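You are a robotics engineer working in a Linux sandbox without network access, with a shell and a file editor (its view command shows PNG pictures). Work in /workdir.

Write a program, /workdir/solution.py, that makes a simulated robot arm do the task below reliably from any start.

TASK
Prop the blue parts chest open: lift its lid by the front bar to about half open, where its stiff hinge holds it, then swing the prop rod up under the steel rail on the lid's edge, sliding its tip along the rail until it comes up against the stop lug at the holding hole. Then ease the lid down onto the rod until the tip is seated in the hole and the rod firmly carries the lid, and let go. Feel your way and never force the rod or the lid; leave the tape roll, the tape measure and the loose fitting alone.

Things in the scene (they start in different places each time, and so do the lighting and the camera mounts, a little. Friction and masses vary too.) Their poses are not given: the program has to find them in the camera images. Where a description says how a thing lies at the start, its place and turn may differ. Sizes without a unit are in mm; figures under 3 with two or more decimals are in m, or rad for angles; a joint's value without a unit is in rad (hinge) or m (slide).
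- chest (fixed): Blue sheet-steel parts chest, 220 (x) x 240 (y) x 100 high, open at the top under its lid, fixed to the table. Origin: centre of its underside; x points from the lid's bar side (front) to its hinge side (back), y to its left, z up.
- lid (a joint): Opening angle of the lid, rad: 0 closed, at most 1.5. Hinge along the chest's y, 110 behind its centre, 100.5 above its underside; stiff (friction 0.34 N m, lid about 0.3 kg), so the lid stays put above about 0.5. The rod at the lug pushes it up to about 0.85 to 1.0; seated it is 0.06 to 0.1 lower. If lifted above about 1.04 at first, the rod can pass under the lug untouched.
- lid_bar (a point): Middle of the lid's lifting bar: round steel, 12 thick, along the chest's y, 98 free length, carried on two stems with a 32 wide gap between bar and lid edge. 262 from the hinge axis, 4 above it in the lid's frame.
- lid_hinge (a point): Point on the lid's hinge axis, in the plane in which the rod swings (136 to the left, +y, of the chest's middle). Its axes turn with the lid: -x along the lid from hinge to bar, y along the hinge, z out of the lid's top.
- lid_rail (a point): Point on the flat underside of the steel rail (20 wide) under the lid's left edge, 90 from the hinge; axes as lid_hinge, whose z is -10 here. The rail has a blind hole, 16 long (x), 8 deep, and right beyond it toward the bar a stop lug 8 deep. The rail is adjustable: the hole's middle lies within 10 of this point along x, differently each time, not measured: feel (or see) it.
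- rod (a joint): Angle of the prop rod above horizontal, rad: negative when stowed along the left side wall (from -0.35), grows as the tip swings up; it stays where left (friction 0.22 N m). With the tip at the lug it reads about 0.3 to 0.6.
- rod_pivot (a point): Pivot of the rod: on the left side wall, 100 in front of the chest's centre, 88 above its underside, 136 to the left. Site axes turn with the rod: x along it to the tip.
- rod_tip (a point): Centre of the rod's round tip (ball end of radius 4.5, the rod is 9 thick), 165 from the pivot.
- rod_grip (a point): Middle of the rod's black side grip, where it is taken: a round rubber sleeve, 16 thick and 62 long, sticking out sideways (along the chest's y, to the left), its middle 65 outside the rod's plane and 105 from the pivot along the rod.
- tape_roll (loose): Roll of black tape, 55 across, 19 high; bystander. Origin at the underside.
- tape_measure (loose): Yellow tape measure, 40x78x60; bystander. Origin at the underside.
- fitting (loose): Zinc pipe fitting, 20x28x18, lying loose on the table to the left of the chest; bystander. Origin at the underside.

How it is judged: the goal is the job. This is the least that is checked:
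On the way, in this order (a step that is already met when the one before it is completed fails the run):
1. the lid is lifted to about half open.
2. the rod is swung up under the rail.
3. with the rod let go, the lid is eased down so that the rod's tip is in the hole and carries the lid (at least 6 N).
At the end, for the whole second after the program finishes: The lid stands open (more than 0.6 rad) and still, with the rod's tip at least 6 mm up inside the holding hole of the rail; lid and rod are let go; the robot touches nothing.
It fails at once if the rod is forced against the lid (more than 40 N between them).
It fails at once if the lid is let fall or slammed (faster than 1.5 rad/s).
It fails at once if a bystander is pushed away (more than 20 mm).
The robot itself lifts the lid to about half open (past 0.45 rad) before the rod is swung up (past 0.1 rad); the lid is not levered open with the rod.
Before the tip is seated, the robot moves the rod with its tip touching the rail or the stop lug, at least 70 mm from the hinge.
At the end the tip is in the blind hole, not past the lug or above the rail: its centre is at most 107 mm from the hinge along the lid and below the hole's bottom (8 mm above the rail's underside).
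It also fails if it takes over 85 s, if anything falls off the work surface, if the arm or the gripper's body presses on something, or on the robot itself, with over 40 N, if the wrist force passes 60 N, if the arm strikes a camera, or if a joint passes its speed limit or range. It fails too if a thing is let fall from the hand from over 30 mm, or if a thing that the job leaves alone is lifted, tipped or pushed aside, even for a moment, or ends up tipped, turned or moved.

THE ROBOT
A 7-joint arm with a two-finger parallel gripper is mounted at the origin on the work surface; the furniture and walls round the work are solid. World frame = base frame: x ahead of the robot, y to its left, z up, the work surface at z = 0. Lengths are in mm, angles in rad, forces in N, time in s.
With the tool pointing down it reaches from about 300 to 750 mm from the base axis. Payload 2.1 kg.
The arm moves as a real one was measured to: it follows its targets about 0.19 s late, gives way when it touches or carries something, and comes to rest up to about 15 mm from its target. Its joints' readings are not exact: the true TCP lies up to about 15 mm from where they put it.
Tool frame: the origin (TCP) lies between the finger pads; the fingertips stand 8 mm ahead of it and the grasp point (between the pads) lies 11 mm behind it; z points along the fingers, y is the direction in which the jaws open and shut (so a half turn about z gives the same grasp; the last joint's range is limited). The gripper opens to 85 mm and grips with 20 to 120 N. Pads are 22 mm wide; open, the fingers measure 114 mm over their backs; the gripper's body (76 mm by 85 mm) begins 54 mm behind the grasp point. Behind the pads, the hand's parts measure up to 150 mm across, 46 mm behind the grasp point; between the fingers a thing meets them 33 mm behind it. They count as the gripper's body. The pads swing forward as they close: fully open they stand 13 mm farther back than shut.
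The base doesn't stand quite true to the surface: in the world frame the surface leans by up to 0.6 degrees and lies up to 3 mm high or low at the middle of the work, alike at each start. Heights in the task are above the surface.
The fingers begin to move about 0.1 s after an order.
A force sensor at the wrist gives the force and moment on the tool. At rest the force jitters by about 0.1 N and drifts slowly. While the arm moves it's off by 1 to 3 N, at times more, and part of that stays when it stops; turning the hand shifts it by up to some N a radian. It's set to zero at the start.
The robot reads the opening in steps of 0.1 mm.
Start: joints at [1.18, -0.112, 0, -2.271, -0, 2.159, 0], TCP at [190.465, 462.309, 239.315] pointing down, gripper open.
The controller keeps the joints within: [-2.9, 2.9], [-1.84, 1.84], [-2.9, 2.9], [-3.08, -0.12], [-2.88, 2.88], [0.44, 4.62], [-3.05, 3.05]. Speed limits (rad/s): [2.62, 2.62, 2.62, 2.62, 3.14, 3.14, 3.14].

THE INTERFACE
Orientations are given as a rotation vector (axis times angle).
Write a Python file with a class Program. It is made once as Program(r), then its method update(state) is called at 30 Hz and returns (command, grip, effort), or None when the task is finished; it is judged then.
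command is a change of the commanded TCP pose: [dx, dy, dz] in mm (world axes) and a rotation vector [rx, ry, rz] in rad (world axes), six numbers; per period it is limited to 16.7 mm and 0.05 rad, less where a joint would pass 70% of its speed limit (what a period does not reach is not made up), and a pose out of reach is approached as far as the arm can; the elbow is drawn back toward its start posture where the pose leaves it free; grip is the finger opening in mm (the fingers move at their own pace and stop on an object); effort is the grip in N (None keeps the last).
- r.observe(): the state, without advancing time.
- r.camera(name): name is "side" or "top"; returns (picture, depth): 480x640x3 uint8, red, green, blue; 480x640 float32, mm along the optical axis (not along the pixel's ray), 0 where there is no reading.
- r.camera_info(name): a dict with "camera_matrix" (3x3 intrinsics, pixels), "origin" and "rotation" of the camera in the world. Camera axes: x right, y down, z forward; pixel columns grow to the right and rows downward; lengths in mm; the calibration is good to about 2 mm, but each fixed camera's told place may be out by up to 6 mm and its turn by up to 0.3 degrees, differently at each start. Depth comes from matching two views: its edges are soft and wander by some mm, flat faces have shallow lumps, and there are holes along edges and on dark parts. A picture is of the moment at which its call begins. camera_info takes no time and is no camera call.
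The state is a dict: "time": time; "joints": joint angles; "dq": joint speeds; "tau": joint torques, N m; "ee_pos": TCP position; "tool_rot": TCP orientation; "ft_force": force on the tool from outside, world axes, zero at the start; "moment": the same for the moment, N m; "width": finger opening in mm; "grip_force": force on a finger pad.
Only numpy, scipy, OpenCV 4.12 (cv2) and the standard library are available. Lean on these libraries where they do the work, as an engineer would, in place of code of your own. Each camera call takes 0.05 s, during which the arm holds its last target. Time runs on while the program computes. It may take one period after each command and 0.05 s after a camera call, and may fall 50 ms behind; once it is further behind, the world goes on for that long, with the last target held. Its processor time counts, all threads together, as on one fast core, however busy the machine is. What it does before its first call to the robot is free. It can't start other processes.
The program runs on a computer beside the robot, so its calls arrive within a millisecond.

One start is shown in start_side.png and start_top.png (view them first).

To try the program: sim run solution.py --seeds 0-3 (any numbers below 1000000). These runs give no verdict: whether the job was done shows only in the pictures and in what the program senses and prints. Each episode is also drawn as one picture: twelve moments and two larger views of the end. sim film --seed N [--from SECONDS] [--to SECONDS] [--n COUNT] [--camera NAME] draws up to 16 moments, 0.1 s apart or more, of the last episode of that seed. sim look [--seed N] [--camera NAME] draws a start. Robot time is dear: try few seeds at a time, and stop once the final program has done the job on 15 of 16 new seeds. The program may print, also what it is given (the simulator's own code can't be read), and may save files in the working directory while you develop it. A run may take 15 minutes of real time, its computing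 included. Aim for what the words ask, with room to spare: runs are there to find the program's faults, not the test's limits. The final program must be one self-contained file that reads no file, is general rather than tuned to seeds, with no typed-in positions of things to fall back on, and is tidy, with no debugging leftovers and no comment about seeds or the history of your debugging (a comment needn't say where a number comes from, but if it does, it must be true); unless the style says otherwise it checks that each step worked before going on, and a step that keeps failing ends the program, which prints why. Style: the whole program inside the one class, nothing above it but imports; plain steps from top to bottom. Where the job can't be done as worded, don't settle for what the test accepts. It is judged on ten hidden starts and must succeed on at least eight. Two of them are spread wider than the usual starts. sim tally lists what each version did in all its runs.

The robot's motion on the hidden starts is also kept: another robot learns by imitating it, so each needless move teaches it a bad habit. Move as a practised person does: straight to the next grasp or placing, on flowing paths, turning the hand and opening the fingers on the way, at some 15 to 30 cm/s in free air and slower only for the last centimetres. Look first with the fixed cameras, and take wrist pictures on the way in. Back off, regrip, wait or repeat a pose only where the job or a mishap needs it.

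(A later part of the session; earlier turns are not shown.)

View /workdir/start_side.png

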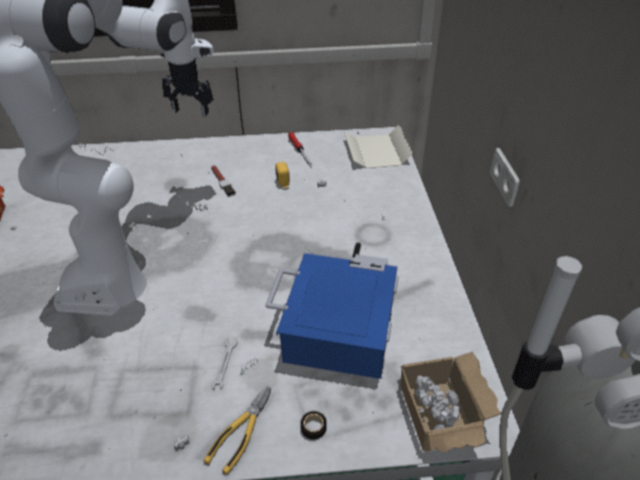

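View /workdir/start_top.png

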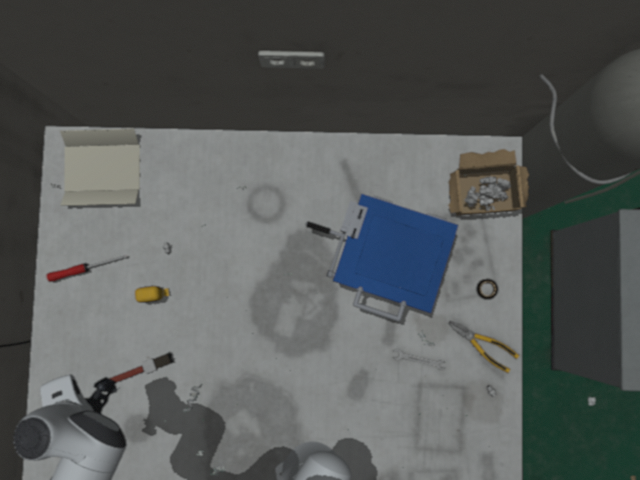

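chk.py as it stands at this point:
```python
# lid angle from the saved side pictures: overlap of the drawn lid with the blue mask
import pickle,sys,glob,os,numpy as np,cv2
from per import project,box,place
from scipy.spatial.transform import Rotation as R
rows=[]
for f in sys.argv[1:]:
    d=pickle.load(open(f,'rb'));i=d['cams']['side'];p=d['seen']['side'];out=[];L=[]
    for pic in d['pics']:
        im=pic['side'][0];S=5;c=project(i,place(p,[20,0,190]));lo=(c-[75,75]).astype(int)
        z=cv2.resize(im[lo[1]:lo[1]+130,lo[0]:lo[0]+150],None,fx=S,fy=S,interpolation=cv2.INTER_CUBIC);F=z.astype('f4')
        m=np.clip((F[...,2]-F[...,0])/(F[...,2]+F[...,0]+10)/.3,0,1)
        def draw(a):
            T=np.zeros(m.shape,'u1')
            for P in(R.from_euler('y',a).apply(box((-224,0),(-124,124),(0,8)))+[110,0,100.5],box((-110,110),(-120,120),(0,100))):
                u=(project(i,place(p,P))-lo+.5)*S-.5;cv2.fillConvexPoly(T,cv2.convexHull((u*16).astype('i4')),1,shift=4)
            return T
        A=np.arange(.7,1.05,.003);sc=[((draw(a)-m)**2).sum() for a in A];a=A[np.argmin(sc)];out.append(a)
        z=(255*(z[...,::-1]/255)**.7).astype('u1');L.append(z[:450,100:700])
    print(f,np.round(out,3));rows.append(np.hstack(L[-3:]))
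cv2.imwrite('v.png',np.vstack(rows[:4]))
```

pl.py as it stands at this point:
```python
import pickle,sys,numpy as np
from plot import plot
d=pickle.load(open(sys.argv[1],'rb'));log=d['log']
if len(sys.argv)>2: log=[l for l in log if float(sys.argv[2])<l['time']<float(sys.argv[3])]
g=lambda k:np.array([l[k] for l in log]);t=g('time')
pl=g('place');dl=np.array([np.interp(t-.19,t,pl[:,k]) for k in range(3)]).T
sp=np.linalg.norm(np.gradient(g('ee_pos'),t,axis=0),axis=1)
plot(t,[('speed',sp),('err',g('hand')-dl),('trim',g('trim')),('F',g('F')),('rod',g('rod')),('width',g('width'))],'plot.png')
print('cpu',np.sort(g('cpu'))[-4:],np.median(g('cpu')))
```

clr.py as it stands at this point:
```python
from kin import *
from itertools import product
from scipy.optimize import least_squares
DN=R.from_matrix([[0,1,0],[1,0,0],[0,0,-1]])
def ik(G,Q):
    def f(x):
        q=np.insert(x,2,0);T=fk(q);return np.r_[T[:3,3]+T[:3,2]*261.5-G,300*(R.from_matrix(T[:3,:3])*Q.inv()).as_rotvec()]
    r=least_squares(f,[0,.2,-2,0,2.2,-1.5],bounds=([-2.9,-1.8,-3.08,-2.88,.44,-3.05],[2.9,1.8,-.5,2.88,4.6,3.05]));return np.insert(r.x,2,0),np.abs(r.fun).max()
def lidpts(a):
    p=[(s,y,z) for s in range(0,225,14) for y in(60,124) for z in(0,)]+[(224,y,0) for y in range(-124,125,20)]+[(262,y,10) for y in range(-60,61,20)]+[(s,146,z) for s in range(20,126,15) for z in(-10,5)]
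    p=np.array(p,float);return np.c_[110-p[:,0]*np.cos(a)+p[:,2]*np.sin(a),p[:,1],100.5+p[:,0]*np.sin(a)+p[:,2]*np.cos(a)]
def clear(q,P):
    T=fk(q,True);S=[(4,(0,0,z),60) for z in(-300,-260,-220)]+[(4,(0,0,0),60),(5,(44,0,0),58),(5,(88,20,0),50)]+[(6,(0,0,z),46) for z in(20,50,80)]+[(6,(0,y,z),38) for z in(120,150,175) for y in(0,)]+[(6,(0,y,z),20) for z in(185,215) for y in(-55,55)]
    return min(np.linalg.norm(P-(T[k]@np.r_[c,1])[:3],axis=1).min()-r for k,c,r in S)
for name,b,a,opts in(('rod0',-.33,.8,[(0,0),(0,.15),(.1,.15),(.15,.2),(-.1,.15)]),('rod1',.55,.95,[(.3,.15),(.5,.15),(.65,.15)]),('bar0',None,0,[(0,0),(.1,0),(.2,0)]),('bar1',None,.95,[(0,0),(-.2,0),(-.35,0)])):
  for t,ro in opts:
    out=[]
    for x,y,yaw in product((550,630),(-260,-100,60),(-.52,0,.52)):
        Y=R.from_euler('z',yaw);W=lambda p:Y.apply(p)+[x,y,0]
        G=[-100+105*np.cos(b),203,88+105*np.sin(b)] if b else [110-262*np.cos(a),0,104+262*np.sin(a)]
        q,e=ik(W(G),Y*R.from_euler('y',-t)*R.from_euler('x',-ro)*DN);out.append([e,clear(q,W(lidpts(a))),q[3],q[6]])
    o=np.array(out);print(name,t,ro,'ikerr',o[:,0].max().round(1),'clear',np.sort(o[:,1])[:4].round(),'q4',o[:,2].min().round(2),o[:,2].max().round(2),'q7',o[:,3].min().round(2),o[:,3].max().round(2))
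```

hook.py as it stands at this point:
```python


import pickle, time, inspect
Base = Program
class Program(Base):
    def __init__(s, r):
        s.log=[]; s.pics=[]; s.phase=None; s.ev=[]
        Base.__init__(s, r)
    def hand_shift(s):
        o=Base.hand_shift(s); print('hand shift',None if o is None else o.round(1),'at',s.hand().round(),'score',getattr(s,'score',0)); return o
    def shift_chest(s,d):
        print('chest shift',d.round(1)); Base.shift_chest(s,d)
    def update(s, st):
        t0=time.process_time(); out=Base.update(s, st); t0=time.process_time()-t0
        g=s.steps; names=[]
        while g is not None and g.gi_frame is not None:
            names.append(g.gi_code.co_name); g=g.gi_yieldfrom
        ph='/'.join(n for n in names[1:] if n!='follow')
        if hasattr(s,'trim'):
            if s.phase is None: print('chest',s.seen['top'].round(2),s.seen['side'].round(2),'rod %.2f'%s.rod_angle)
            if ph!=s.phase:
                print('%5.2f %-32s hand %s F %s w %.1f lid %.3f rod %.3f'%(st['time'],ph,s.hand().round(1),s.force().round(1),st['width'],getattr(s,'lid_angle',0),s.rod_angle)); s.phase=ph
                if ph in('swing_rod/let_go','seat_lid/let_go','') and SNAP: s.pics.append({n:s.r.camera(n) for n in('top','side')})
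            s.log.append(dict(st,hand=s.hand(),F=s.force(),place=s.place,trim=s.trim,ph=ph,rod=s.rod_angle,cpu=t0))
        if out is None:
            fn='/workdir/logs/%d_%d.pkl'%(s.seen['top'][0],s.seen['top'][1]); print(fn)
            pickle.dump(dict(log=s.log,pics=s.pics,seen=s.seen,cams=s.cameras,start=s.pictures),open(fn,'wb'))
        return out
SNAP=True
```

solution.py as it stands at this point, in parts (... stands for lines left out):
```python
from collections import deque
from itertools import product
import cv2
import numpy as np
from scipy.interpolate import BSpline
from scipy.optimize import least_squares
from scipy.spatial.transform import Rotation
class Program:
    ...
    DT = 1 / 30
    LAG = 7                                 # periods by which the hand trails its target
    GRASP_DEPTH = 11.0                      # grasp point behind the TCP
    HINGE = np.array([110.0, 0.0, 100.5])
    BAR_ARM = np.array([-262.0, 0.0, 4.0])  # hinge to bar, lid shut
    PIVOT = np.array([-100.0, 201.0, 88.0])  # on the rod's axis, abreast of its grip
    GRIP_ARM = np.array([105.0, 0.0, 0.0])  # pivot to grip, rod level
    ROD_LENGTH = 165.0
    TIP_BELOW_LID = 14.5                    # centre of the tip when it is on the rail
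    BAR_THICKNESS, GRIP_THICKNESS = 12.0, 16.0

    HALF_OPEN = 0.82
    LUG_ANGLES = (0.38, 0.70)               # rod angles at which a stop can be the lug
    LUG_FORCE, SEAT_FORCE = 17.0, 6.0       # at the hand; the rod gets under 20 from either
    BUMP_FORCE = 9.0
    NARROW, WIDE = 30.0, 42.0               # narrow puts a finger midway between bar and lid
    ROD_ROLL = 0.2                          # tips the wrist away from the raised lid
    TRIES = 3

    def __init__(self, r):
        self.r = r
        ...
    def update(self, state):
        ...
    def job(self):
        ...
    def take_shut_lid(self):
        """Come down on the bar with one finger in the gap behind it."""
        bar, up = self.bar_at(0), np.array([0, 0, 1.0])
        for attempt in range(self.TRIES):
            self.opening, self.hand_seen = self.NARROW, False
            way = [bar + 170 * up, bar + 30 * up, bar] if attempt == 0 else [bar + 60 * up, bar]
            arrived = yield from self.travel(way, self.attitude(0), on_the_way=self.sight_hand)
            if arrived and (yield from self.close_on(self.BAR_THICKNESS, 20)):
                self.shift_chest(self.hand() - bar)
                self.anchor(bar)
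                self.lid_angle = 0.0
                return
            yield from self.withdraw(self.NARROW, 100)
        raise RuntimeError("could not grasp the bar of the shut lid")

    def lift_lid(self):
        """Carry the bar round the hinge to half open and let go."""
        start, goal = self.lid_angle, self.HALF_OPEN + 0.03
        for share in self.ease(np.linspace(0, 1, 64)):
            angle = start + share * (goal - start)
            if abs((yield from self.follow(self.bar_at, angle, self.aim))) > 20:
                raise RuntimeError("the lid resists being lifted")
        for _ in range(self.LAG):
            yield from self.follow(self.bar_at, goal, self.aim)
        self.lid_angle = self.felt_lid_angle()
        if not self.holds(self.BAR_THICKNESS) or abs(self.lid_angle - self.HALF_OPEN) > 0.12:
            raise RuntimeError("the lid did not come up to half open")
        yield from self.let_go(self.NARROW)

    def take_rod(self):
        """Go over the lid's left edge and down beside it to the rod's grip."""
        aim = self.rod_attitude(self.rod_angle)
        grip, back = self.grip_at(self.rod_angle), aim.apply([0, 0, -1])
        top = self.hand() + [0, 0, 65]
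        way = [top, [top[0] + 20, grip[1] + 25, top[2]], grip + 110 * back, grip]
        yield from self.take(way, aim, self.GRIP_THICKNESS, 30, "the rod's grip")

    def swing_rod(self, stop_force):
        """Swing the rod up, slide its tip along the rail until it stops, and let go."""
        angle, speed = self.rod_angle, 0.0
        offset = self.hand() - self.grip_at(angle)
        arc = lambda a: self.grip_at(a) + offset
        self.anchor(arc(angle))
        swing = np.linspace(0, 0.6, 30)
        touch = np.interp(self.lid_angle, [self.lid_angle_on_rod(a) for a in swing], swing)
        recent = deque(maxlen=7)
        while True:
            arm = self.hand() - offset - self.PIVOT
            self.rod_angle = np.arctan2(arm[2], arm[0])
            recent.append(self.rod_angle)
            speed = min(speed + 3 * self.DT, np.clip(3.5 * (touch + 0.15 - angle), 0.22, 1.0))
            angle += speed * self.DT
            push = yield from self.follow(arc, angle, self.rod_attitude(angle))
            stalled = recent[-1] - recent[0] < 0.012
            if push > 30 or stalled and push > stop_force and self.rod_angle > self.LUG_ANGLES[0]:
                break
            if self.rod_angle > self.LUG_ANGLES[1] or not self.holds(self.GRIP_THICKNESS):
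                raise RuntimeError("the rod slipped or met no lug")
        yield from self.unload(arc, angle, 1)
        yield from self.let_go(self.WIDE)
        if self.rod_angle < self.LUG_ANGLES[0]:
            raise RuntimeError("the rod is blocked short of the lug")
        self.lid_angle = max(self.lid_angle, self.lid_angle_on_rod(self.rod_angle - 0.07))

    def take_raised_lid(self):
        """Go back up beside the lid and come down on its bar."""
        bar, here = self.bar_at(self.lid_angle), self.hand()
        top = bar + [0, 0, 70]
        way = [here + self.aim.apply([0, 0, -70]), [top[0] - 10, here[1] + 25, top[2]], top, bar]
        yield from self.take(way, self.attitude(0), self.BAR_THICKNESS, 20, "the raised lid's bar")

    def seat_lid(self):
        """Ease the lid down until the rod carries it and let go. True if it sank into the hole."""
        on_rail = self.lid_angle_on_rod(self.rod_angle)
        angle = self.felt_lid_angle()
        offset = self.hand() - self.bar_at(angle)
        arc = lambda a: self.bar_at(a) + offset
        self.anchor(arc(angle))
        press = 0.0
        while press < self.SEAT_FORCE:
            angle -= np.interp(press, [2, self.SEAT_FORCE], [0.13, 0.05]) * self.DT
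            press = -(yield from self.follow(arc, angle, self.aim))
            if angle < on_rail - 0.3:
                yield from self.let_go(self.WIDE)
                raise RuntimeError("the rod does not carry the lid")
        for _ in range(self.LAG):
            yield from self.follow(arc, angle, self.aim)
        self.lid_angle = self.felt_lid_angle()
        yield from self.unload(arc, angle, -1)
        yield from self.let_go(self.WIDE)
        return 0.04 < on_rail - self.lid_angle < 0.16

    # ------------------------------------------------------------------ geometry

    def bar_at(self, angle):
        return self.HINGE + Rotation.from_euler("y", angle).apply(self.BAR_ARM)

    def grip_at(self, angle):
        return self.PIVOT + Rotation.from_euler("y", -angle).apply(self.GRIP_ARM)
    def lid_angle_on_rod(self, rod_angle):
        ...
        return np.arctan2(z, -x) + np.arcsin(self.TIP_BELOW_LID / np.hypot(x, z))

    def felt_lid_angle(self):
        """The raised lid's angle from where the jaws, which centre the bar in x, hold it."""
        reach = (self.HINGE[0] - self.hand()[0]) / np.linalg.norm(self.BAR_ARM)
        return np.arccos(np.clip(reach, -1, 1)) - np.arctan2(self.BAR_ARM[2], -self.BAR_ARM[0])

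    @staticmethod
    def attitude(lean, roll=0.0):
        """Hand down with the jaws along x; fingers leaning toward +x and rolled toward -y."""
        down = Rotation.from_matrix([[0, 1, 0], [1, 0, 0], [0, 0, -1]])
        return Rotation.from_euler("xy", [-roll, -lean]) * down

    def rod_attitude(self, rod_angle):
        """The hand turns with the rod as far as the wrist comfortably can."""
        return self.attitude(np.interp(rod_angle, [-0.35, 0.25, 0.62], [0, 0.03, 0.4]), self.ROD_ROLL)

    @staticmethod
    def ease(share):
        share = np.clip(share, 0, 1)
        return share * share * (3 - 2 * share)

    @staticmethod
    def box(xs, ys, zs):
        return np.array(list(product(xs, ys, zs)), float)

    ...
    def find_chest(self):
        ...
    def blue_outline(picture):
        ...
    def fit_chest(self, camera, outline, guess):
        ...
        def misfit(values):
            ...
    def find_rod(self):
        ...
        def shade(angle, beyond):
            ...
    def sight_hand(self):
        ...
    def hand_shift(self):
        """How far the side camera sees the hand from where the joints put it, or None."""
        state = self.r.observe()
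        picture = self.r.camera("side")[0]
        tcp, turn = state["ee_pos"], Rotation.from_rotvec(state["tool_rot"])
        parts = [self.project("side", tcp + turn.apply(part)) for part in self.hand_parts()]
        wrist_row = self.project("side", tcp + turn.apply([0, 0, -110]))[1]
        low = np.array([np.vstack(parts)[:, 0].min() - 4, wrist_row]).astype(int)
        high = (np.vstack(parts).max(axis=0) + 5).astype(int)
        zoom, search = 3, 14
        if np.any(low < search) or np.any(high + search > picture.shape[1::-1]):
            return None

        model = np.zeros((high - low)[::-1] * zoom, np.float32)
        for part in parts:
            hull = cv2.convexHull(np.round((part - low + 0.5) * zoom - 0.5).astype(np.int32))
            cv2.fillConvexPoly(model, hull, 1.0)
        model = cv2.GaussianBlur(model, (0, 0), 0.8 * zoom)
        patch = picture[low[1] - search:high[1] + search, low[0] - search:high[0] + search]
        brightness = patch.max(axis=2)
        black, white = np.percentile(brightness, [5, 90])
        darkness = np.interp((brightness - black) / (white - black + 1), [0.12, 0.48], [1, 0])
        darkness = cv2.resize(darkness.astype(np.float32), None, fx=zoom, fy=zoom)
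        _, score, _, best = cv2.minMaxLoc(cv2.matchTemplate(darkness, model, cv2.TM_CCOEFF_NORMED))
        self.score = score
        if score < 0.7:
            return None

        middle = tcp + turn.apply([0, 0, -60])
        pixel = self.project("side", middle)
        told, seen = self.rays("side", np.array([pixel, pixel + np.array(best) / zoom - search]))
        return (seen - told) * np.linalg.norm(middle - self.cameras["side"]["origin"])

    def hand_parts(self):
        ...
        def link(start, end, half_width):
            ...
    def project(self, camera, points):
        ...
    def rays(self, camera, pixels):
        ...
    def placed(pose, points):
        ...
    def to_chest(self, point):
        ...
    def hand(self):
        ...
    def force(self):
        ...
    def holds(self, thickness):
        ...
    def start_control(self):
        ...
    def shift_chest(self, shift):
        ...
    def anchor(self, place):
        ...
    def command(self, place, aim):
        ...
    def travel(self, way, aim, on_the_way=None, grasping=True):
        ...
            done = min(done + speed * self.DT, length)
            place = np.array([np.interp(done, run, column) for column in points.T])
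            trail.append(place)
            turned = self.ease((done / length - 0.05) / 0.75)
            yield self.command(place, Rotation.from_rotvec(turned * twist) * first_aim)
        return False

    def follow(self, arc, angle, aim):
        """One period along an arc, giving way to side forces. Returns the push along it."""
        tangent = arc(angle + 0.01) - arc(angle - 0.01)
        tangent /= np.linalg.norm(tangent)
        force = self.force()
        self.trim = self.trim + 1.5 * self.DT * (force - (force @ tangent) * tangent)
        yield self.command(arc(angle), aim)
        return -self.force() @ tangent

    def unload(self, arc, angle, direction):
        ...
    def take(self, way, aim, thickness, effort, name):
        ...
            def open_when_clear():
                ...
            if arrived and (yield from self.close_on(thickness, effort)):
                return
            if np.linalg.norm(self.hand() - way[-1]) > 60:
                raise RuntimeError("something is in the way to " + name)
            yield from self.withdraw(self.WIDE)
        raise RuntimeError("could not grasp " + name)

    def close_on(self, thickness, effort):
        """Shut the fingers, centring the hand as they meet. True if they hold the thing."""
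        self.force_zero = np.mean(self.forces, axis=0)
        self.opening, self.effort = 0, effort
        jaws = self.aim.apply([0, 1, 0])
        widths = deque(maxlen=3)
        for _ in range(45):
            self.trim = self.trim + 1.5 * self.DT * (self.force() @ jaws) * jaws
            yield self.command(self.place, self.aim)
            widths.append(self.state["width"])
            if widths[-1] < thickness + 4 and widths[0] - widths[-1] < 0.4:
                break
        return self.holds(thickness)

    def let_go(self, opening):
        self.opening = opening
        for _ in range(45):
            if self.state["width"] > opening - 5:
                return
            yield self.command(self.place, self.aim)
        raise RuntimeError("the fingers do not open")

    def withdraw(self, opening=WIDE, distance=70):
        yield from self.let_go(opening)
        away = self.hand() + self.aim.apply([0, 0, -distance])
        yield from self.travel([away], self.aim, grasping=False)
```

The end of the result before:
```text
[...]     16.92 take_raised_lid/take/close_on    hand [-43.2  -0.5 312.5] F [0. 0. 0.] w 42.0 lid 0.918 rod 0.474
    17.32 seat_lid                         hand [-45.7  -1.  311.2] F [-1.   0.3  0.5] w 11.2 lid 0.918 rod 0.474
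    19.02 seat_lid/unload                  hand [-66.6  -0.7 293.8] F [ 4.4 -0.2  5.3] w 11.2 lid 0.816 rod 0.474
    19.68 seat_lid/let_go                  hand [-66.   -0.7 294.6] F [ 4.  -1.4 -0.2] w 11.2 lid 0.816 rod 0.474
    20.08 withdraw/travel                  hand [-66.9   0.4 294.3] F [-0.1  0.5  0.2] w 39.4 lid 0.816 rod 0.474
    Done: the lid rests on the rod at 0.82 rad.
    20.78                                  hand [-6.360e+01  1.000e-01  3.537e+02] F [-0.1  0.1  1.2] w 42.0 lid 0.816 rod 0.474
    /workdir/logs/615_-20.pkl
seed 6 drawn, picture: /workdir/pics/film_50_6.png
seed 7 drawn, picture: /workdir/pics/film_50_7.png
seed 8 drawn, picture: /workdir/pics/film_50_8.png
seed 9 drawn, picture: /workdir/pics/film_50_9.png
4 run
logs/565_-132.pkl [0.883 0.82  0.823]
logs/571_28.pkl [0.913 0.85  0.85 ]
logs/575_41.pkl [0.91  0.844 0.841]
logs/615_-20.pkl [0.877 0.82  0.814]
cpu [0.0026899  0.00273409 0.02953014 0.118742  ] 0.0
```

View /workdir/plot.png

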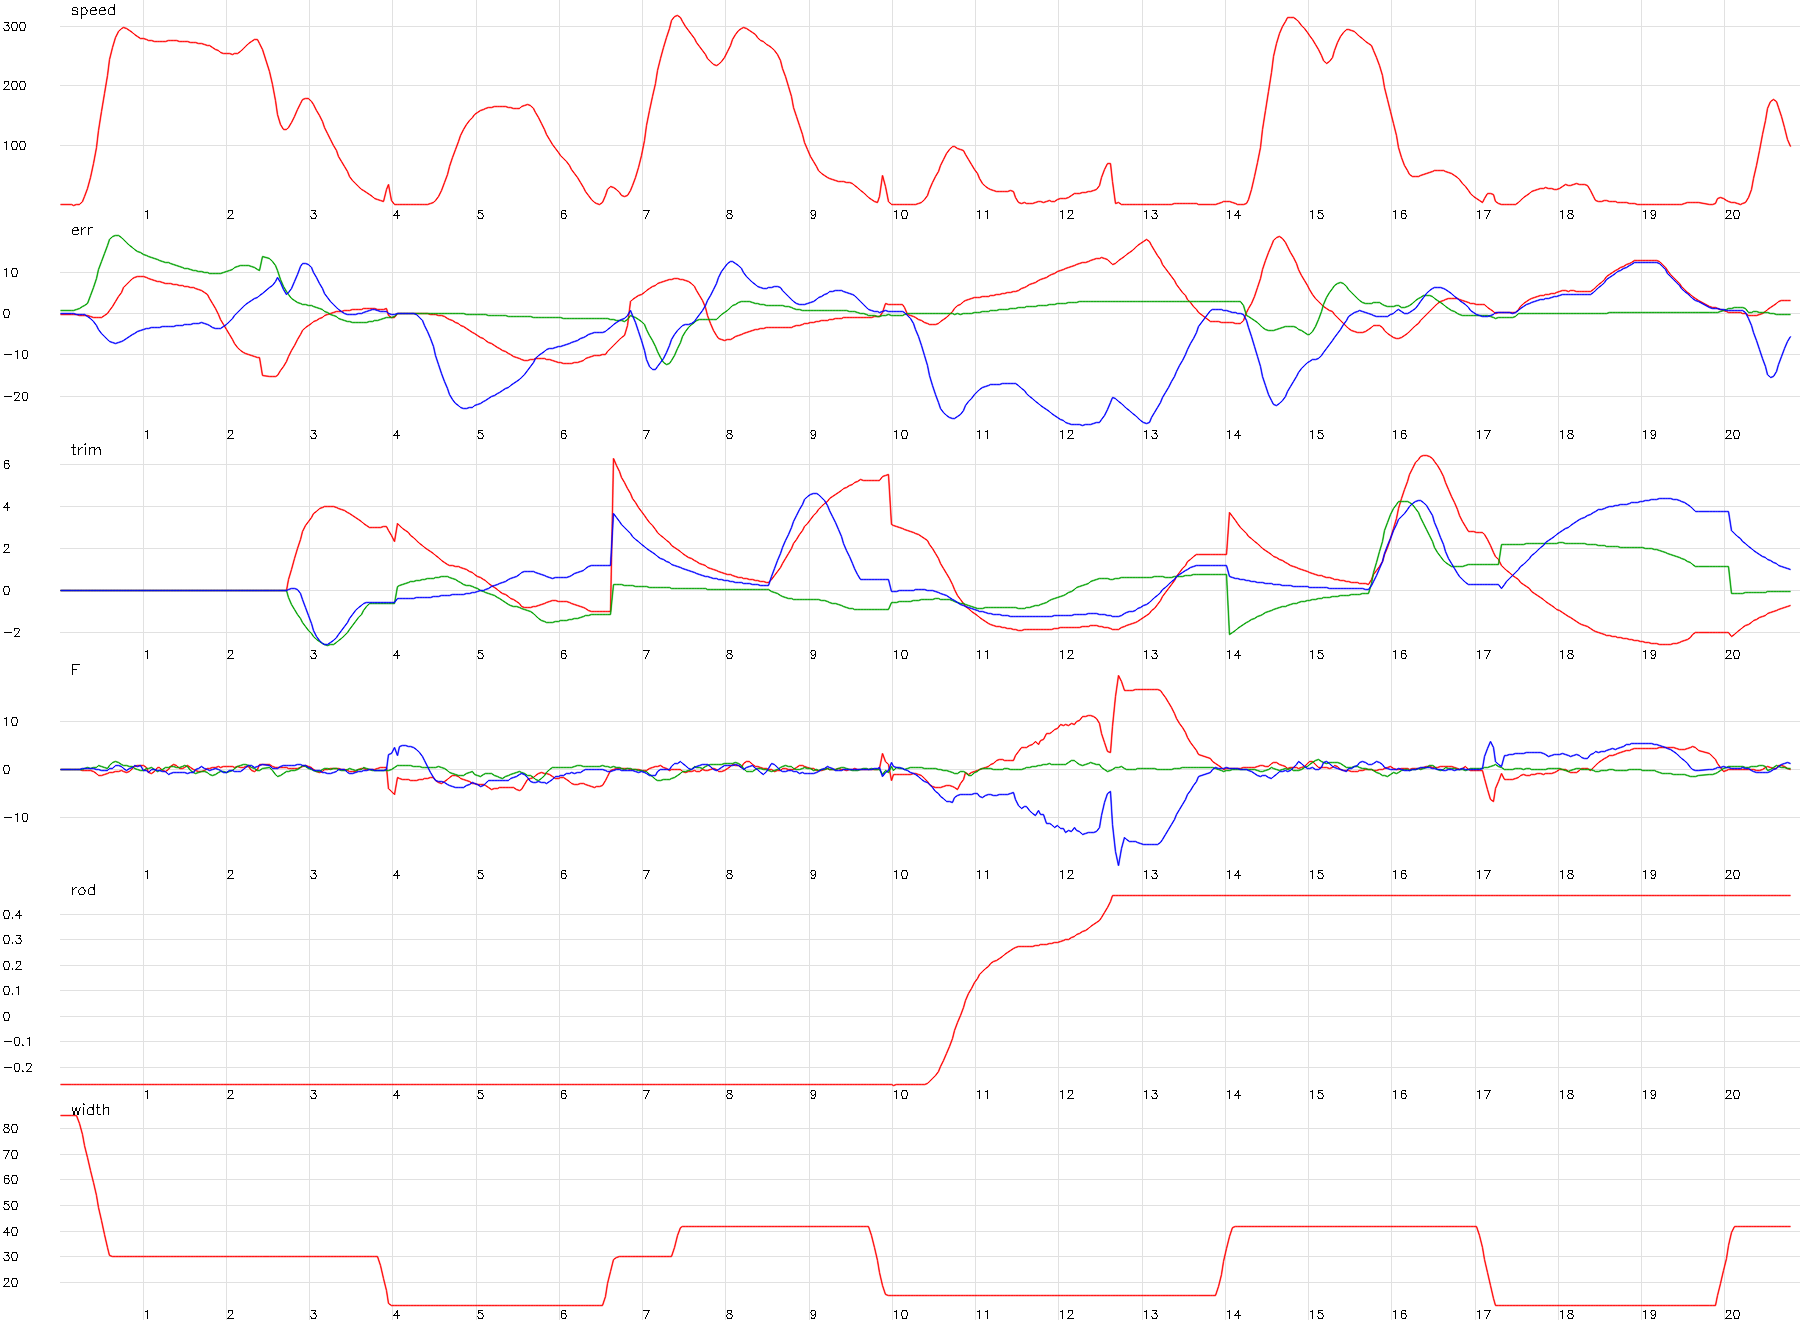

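```bash
cd /workdir; python3 - <<'E'
s=open('clr.py').read()
s=s[:s.index("for name,b,a,opts")]+'''
for name,b,a,t0,ro in(('rod0',-.33,.8,0,.2),('rodmid',.2,.8,.03,.2),('rod1',.55,.95,.4,.2),('bar0',None,0,0,0),('bar1',None,.95,0,0)):
  for ad in((0,1) if b else (0,)):
    out=[]
    for r,be,yaw in product((550,640),(-.48,-.1,.26),(-.48,0,.48)):
        x,y=r*np.cos(be),r*np.sin(be)
        Y=R.from_euler('z',yaw);W=lambda p:Y.apply(p)+[x,y,0]
        G=[-100+105*np.cos(b),201,88+105*np.sin(b)] if b else [110-262*np.cos(a),0,104+262*np.sin(a)]
        rr=np.linalg.norm(W([5,201,0]));t=max(t0,ad*np.interp(rr,[680,790],[0,.35]))
        q,e=ik(W(G),Y*R.from_euler('y',-t)*R.from_euler('x',-ro)*DN);out.append([e,clear(q,W(lidpts(a))),q[3],q[6],rr])
    o=np.array(out);print(name,ad,'ikerr',o[:,0].max().round(1),'clear',np.sort(o[:,1])[:4].round(),'q4',o[:,2].min().round(2),o[:,2].max().round(2),'q7',o[:,3].min().round(2),o[:,3].max().round(2),o[:,4].max().round())
'''
open('clr2.py','w').write(s)
E
python3 clr2.py
python3 - <<'E'
s=open('/workdir/solution.py').read()
def rep(a,b):
    global s
    assert s.count(a)==1,a
    s=s.replace(a,b)
def between(a,b,new):
    global s
    i=s.index(a);j=s.index(b,i);s=s[:i]+new+s[j:]
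rep("""    LUG_ANGLES = (0.38, 0.70)               # rod angles at which a stop can be the lug
    LUG_FORCE, SEAT_FORCE = 17.0, 6.0       # at the hand; the rod gets under 20 from either
""","""    LUG_ANGLES = (0.39, 0.72)               # rod angles at which a stop can be the lug
    HOLE_SWING = 0.11                       # rod's turn from the hole's near edge to the lug
    LUG_FORCE, SEAT_FORCE = 13.0, 6.0       # at the hand; the tip gets under 20 from either
    MOST_FORCE = 30.0
""")
rep("HALF_OPEN = 0.82","HALF_OPEN = 0.8")
between("    def lift_lid","    def take_rod",'''    def lift_lid(self):
        """Carry the bar round the hinge to half open and let go."""
        goal = self.HALF_OPEN + 0.06        # the loaded arm stops short of its target
        for angle in goal * self.ease(np.arange(1, 60 + self.LAG) / 60):
            push = yield from self.follow(self.bar_at(angle), self.HINGE, self.aim)
            if abs(push) > self.MOST_FORCE / 2:
                raise RuntimeError("the lid resists being lifted")
        self.lid_angle = self.felt_lid_angle()
        if not self.holds(self.BAR_THICKNESS) or abs(self.lid_angle - self.HALF_OPEN) > 0.12:
            raise RuntimeError("the lid did not come up to half open")
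        yield from self.let_go(self.WIDE)

''')
between("    def swing_rod","    def take_raised_lid",'''    def swing_rod(self, stop_force):
        """Swing the rod up, slide its tip along the rail until it stops, and let go."""
        angle, speed, push = self.rod_angle, 0.0, 0.0
        offset = self.hand() - self.grip_at(angle)
        pivot = self.PIVOT + offset
        self.anchor(self.hand())
        swing = np.linspace(0, 0.6, 30)
        touch = np.interp(self.lid_angle, [self.lid_angle_on_rod(a) for a in swing], swing)
        recent = deque(maxlen=5)
        while True:
            feeling = np.interp(push, [7, 15], [0.35, 0.12])
            speed = min(speed + 3 * self.DT, np.clip(3.5 * (touch + 0.2 - angle), feeling, 1.0))
            angle += speed * self.DT
            place = self.grip_at(angle) + offset
            push = yield from self.follow(place, pivot, self.rod_attitude(angle))

            arm = self.hand() - pivot
            self.rod_angle = np.arctan2(arm[2], arm[0])
            recent.append(self.rod_angle)
            at_lug = self.rod_angle > self.LUG_ANGLES[0] and recent[-1] - recent[0] < 0.005
            if push > (stop_force if at_lug else self.MOST_FORCE):
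                break
            if self.rod_angle > self.LUG_ANGLES[1] or angle > self.rod_angle + 0.7:
                raise RuntimeError("the rod met no lug")
            if not self.holds(self.GRIP_THICKNESS):
                raise RuntimeError("the rod slipped from the fingers")
        yield from self.unload(pivot, 6)
        yield from self.let_go(self.WIDE)
        if self.rod_angle < self.LUG_ANGLES[0]:
            raise RuntimeError("the rod is blocked short of the lug")
        # The tip stopped raising the lid where it left the flat of the rail.
        raised = self.lid_angle_on_rod(self.rod_angle - self.HOLE_SWING)
        self.lid_angle = max(self.lid_angle, raised)

''')
between("    def seat_lid","    # ------------------------------------------------------------------ geometry",'''    def seat_lid(self):
        """Ease the lid down until the rod carries it and let go. True if it sank into the hole."""
        raised = self.lid_angle_on_rod(self.rod_angle - self.HOLE_SWING)
        angle, press = self.felt_lid_angle(), 0.0
        offset = self.hand() - self.bar_at(angle)
        self.anchor(self.hand())
        while press < self.SEAT_FORCE:
            angle -= np.interp(press, [2, self.SEAT_FORCE], [0.13, 0.06]) * self.DT
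            press = -(yield from self.follow(self.bar_at(angle) + offset, self.HINGE, self.aim))
            if self.felt_lid_angle() < raised - 0.15 or angle < raised - 0.3:
                yield from self.withdraw()
                raise RuntimeError("the rod does not carry the lid")
        for _ in range(self.LAG):
            yield from self.follow(self.place, self.HINGE, self.aim)
        self.lid_angle = self.felt_lid_angle()
        yield from self.unload(self.HINGE, 4)
        yield from self.let_go(self.WIDE)
        return raised - self.lid_angle > 0.035

''')
between("    def rod_attitude","    @staticmethod\n    def ease",'''    def rod_attitude(self, rod_angle):
        """The hand turns with the rod along the rail, and leans sooner for a far grip."""
        reach = np.linalg.norm((self.origin + self.heading.apply(self.grip_at(0)))[:2])
        lean = max(np.interp(rod_angle, [0.25, 0.62], [0, 0.4]),
                   np.interp(reach, [680, 790], [0, 0.35]))
        return self.attitude(lean, self.ROD_ROLL)

''')
between("    def follow","    def close_on",'''    def upward(self, axis):
        """The way up along the hand's circle about an axis along y."""
        x, _, z = self.hand() - axis
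        return np.array([-z, 0, x]) * np.sign(x) / np.hypot(x, z)

    def follow(self, place, axis, aim):
        """One period round an axis, giving way to side forces. Returns the upward push."""
        force, upward = self.force(), self.upward(axis)
        self.trim = self.trim + 1.5 * self.DT * (force - (force @ upward) * upward)
        yield self.command(place, aim)
        return -self.force() @ upward

    def unload(self, axis, rest):
        """Take a push down to rest, so that nothing springs when the fingers open."""
        for _ in range(45):
            push = -self.force() @ self.upward(axis)
            if abs(push) < rest:
                return
            back = np.clip(5 * push, -60, 60) * self.DT * self.upward(axis)
            yield from self.follow(self.place - back, axis, self.aim)

    def take(self, way, aim, thickness, effort, name):
        """Travel to a round handle and grasp it, backing off for another go on a miss."""
        for _ in range(self.TRIES):
            arrived = yield from self.travel(way, aim)
            if arrived and (yield from self.close_on(thickness, effort)):
                return
            if np.linalg.norm(self.hand() - way[-1]) > 60:
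                raise RuntimeError("something is in the way to " + name)
            yield from self.withdraw()
            way = way[-1:]
        raise RuntimeError("could not grasp " + name)

''')
between("    def let_go","    def withdraw",'''    def let_go(self, opening):
        """Open until the pads are free; they finish opening as the arm sets off."""
        self.opening = opening
        free = min(self.state["width"] + 6, opening - 3)
        for _ in range(45):
            if self.state["width"] > free:
                return
            yield self.command(self.place, self.aim)
        raise RuntimeError("the fingers do not open")

''')
rep("                self.lid_angle = 0.0\n","")
rep("        self.score = score\n","")
open('/workdir/solution.py','w').write(s)
E
sed -i "s/,'score',getattr(s,'score',0))/)/; s/SNAP=True/SNAP=True\nnp.set_printoptions(suppress=True)/" hook.py
rm logs/*; cat solution.py hook.py > dev.py; sim run dev.py --seeds 9-11 ;python3 chk.py logs/*; python3 pl.py logs/615*
```

View /workdir/plot.png

```text
rod0 0 ikerr 12.4 clear [14. 24. 31. 34.] q4 -2.77 -0.5 q7 -1.83 -0.52 793.0
rod0 1 ikerr 0.0 clear [21. 31. 34. 35.] q4 -2.77 -0.94 q7 -1.83 -0.3 793.0
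rodmid 0 ikerr 11.6 clear [26. 37. 37. 37.] q4 -2.81 -0.5 q7 -1.96 -0.51 793.0
rodmid 1 ikerr 0.0 clear [37. 37. 37. 37.] q4 -2.81 -0.93 q7 -1.96 -0.34 793.0
rod1 0 ikerr 0.0 clear [45. 45. 45. 45.] q4 -3.01 -1.05 q7 -2.99 -0.14 793.0
rod1 1 ikerr 0.0 clear [45. 45. 45. 45.] q4 -3.01 -1.05 q7 -2.99 -0.14 793.0
bar0 0 ikerr 0.0 clear [33. 33. 33. 33.] q4 -2.73 -2.16 q7 -2.79 -0.6 793.0
bar1 0 ikerr 0.0 clear [44. 44. 44. 44.] q4 -2.13 -1.73 q7 -2.6 -0.78 793.0
seed 9: ran (20.78 s)
  peaks (forces smoothed over 0.04 s; joint_speed as a share of its limit): {'wrist_N': 21.38, 'joint_speed': 0.36}
  printed:
    chest [615.92 -20.94   0.2 ] [603.63 -19.44   0.2 ] rod -0.27
     0.00 take_shut_lid/travel             hand [-314.9  556.2  248.3] F [0. 0. 0.] w 85.3 lid 0.000 rod -0.270
    hand shift [-10.9   1.2   2.4] at [-173.   44.  238.]
    chest shift [ 4.2 -3.3 -0.3]
     3.72 take_shut_lid/close_on           hand [-150.8   -2.   106.5] F [0. 0. 0.] w 30.0 lid 0.000 rod -0.270
    chest shift [-0.9 -0.8 -0.2]
     4.05 lift_lid                         hand [-152.     0.   104.5] F [-1.8  0.7  2.9] w 11.2 lid 0.000 rod -0.270
     6.25 lift_lid/let_go                  hand [-68.9  -1.1 296.5] F [-3.2  1.  -0.3] w 11.2 lid 0.804 rod -0.270
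     6.42 take_rod/take/travel             hand [-67.8  -1.3 297.4] F [-1.6  0.2 -0.6] w 19.5 lid 0.804 rod -0.270
     9.38 take_rod/take/close_on           hand [  0.6 201.2  62.9] F [0. 0. 0.] w 42.0 lid 0.804 rod -0.270
     9.75 swing_rod                        hand [  3.4 200.7  60.6] F [-2.8  0.2  2. ] w 15.0 lid 0.804 rod -0.270
    12.28 swing_rod/unload                 hand [ -5.2 203.7 136. ] F [ 14.8   0.7 -15.6] w 14.9 lid 0.804 rod 0.474
    12.82 swing_rod/let_go                 hand [ -5.  203.7 135.4] F [ 4.   0.8 -3.1] w 14.9 lid 0.804 rod 0.474
    13.08 take_raised_lid/take/travel      hand [ -4.9 203.4 135.2] F [0.3 0.1 0.6] w 23.3 lid 0.893 rod 0.474
    15.92 take_raised_lid/take/close_on    hand [-48.4  -0.4 309. ] F [0. 0. 0.] w 42.0 lid 0.893 rod 0.474
    16.32 seat_lid                         hand [-49.8  -0.3 306.5] F [-0.9  0.7  0.9] w 11.2 lid 0.893 rod 0.474
    17.85 seat_lid/unload                  hand [-66.7  -0.1 292. ] F [ 4.6 -0.1  5.5] w 11.2 lid 0.815 rod 0.474
    18.35 seat_lid/let_go                  hand [-66.5  -0.  292.3] F [ 4.2 -0.9  1.3] w 11.2 lid 0.815 rod 0.474
    18.62 withdraw/let_go                  hand [-66.5   0.2 292.6] F [ 1.2 -0.1  0.1] w 19.6 lid 0.815 rod 0.474
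    18.68 withdraw/travel                  hand [-66.9   0.5 292.4] F [-0.2  0.2 -0. ] w 29.5 lid 0.815 rod 0.474
    Done: the lid rests on the rod at 0.82 rad.
    19.38                                  hand [-64.5   0.3 351.5] F [-0.1  0.3  1.6] w 42.0 lid 0.815 rod 0.474
    /workdir/logs/615_-20.pkl
seed 10: ran (21.92 s)
  peaks (forces smoothed over 0.04 s; joint_speed as a share of its limit): {'wrist_N': 22.08, 'joint_speed': 0.29}
  printed:
    chest [590.75 -66.48  -0.2 ] [589.89 -61.07  -0.21] rod -0.35
     0.00 take_shut_lid/travel             hand [-498.6  433.4  248.3] F [0. 0. 0.] w 85.3 lid 0.000 rod -0.350
    hand shift [-6.2  4.9  7.4] at [-189.   36.  239.]
    chest shift [ 7.6 -7.3 -1.2]
     3.62 take_shut_lid/close_on           hand [-150.1   -0.9  107. ] F [0. 0. 0.] w 30.0 lid 0.000 rod -0.350
    chest shift [ 0.8 -0.4  0.3]
     3.95 lift_lid                         hand [-152.     0.   104.5] F [-2.6 -0.6  4.9] w 11.2 lid 0.000 rod -0.350
     6.15 lift_lid/let_go                  hand [-69.7  -1.8 295.3] F [-3.9 -0.   0. ] w 11.2 lid 0.800 rod -0.350
     6.32 take_rod/take/travel             hand [-68.6  -1.9 296.3] F [-1.8 -0.1 -0.5] w 19.5 lid 0.800 rod -0.350
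     9.32 take_rod/take/close_on           hand [ -0.9 201.2  54.7] F [0. 0. 0.] w 42.0 lid 0.800 rod -0.350
     9.68 swing_rod                        hand [  0.1 200.9  52.4] F [-1.7  0.   2. ] w 15.0 lid 0.800 rod -0.350
    12.85 swing_rod/unload                 hand [ -7.9 203.9 141.7] F [ 13.9   3.1 -14.5] w 14.8 lid 0.800 rod 0.531
    13.42 swing_rod/let_go                 hand [ -7.7 204.  141. ] F [ 4.5  0.4 -2.9] w 14.8 lid 0.800 rod 0.531
    13.68 take_raised_lid/take/travel      hand [ -7.6 204.  140.7] F [0.5 0.  0.3] w 23.2 lid 0.927 rod 0.531
    16.88 take_raised_lid/take/close_on    hand [-46.8   0.1 314.6] F [0. 0. 0.] w 42.0 lid 0.927 rod 0.531
    17.28 seat_lid                         hand [-46.9   0.2 314.5] F [-2.7 -0.4  1.9] w 11.2 lid 0.927 rod 0.531
    18.92 seat_lid/unload                  hand [-63.8   0.5 300.7] F [ 4.7 -0.2  5.4] w 11.2 lid 0.830 rod 0.531
    19.48 seat_lid/let_go                  hand [-63.4   0.5 301.1] F [4.7 0.2 0.6] w 11.2 lid 0.830 rod 0.531
    19.75 withdraw/let_go                  hand [-63.5   0.4 301.2] F [ 0.9  0.  -0.1] w 19.5 lid 0.830 rod 0.531
    19.82 withdraw/travel                  hand [-64.2   0.3 300.6] F [-0.4 -0.1 -0.2] w 29.5 lid 0.830 rod 0.531
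    Done: the lid rests on the rod at 0.83 rad.
    20.52                                  hand [-61.2  -0.  359. ] F [ 0.7 -0.5  0.6] w 42.0 lid 0.830 rod 0.531
    /workdir/logs/590_-66.pkl
seed 11: ran (22.52 s)
  peaks (forces smoothed over 0.04 s; joint_speed as a share of its limit): {'wrist_N': 22.73, 'joint_speed': 0.28}
  printed:
    chest [564.52 -96.3   -0.28] [574.29 -91.58  -0.29] rod -0.23
     0.00 take_shut_lid/travel             hand [-519.5  427.7  248.3] F [0. 0. 0.] w 85.3 lid 0.000 rod -0.230
    hand shift [-5.5  3.7  5.7] at [-190.   36.  239.]
    chest shift [11.9 -3.  -0.8]
     3.68 take_shut_lid/close_on           hand [-150.1   -0.8  106.8] F [0. 0. 0.] w 30.0 lid 0.000 rod -0.230
    chest shift [-1.  -0.3 -0.2]
     4.02 lift_lid                         hand [-152.    -0.   104.5] F [-1.7  0.1  2.5] w 11.2 lid 0.000 rod -0.230
     6.22 lift_lid/let_go                  hand [-68.8  -1.8 296. ] F [-4.   0.3  0.2] w 11.2 lid 0.804 rod -0.230
     6.38 take_rod/take/travel             hand [-67.7  -1.9 297. ] F [-2.  -0.2 -0.6] w 19.5 lid 0.804 rod -0.230
     9.35 take_rod/take/close_on           hand [  2.7 200.9  66.8] F [0. 0. 0.] w 42.0 lid 0.804 rod -0.230
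     9.72 swing_rod                        hand [  3.2 200.9  64.5] F [-1.  -0.7  1.2] w 15.0 lid 0.804 rod -0.230
    13.62 swing_rod/unload                 hand [-12.8 204.  150.4] F [ 13.3   2.6 -15.6] w 14.8 lid 0.804 rod 0.623
    14.18 swing_rod/let_go                 hand [-12.6 204.  149.8] F [ 4.8  0.5 -3.2] w 14.8 lid 0.804 rod 0.623
    14.45 take_raised_lid/take/travel      hand [-12.5 203.9 149.4] F [ 0.2 -0.3 -0.1] w 23.2 lid 0.955 rod 0.623
    17.65 take_raised_lid/take/close_on    hand [-40.7   0.  318.9] F [0. 0. 0.] w 42.0 lid 0.955 rod 0.623
    18.05 seat_lid                         hand [-40.5   0.  318.6] F [-2.5 -0.7  2.1] w 11.2 lid 0.955 rod 0.623
    19.55 seat_lid/unload                  hand [-56.5   0.4 306.4] F [ 4.5 -0.2  5.4] w 11.2 lid 0.867 rod 0.623
    20.08 seat_lid/let_go                  hand [-56.2   0.3 306.7] F [4.6 0.3 0.6] w 11.2 lid 0.867 rod 0.623
    20.35 withdraw/let_go                  hand [-56.3   0.2 306.9] F [ 0.6 -0.2  0.5] w 19.5 lid 0.867 rod 0.623
    20.42 withdraw/travel                  hand [-56.9   0.1 306.5] F [-0.3 -0.6  0.4] w 29.5 lid 0.867 rod 0.623
    Done: the lid rests on the rod at 0.87 rad.
    21.12                                  hand [-54.   -0.4 365.3] F [-0.6 -0.3  1.1] w 42.0 lid 0.867 rod 0.623
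    /workdir/logs/564_-96.pkl
seed 9 drawn, picture: /workdir/pics/film_53_9.png
seed 10 drawn, picture: /workdir/pics/film_53_10.png
seed 11 drawn, picture: /workdir/pics/film_53_11.png
3 run
logs/564_-96.pkl [0.931 0.856 0.859]
logs/590_-66.pkl [0.88  0.805 0.814]
logs/615_-20.pkl [0.886 0.814 0.814]
cpu [0.00228046 0.00254857 0.02767057 0.12313933] 0.0
```

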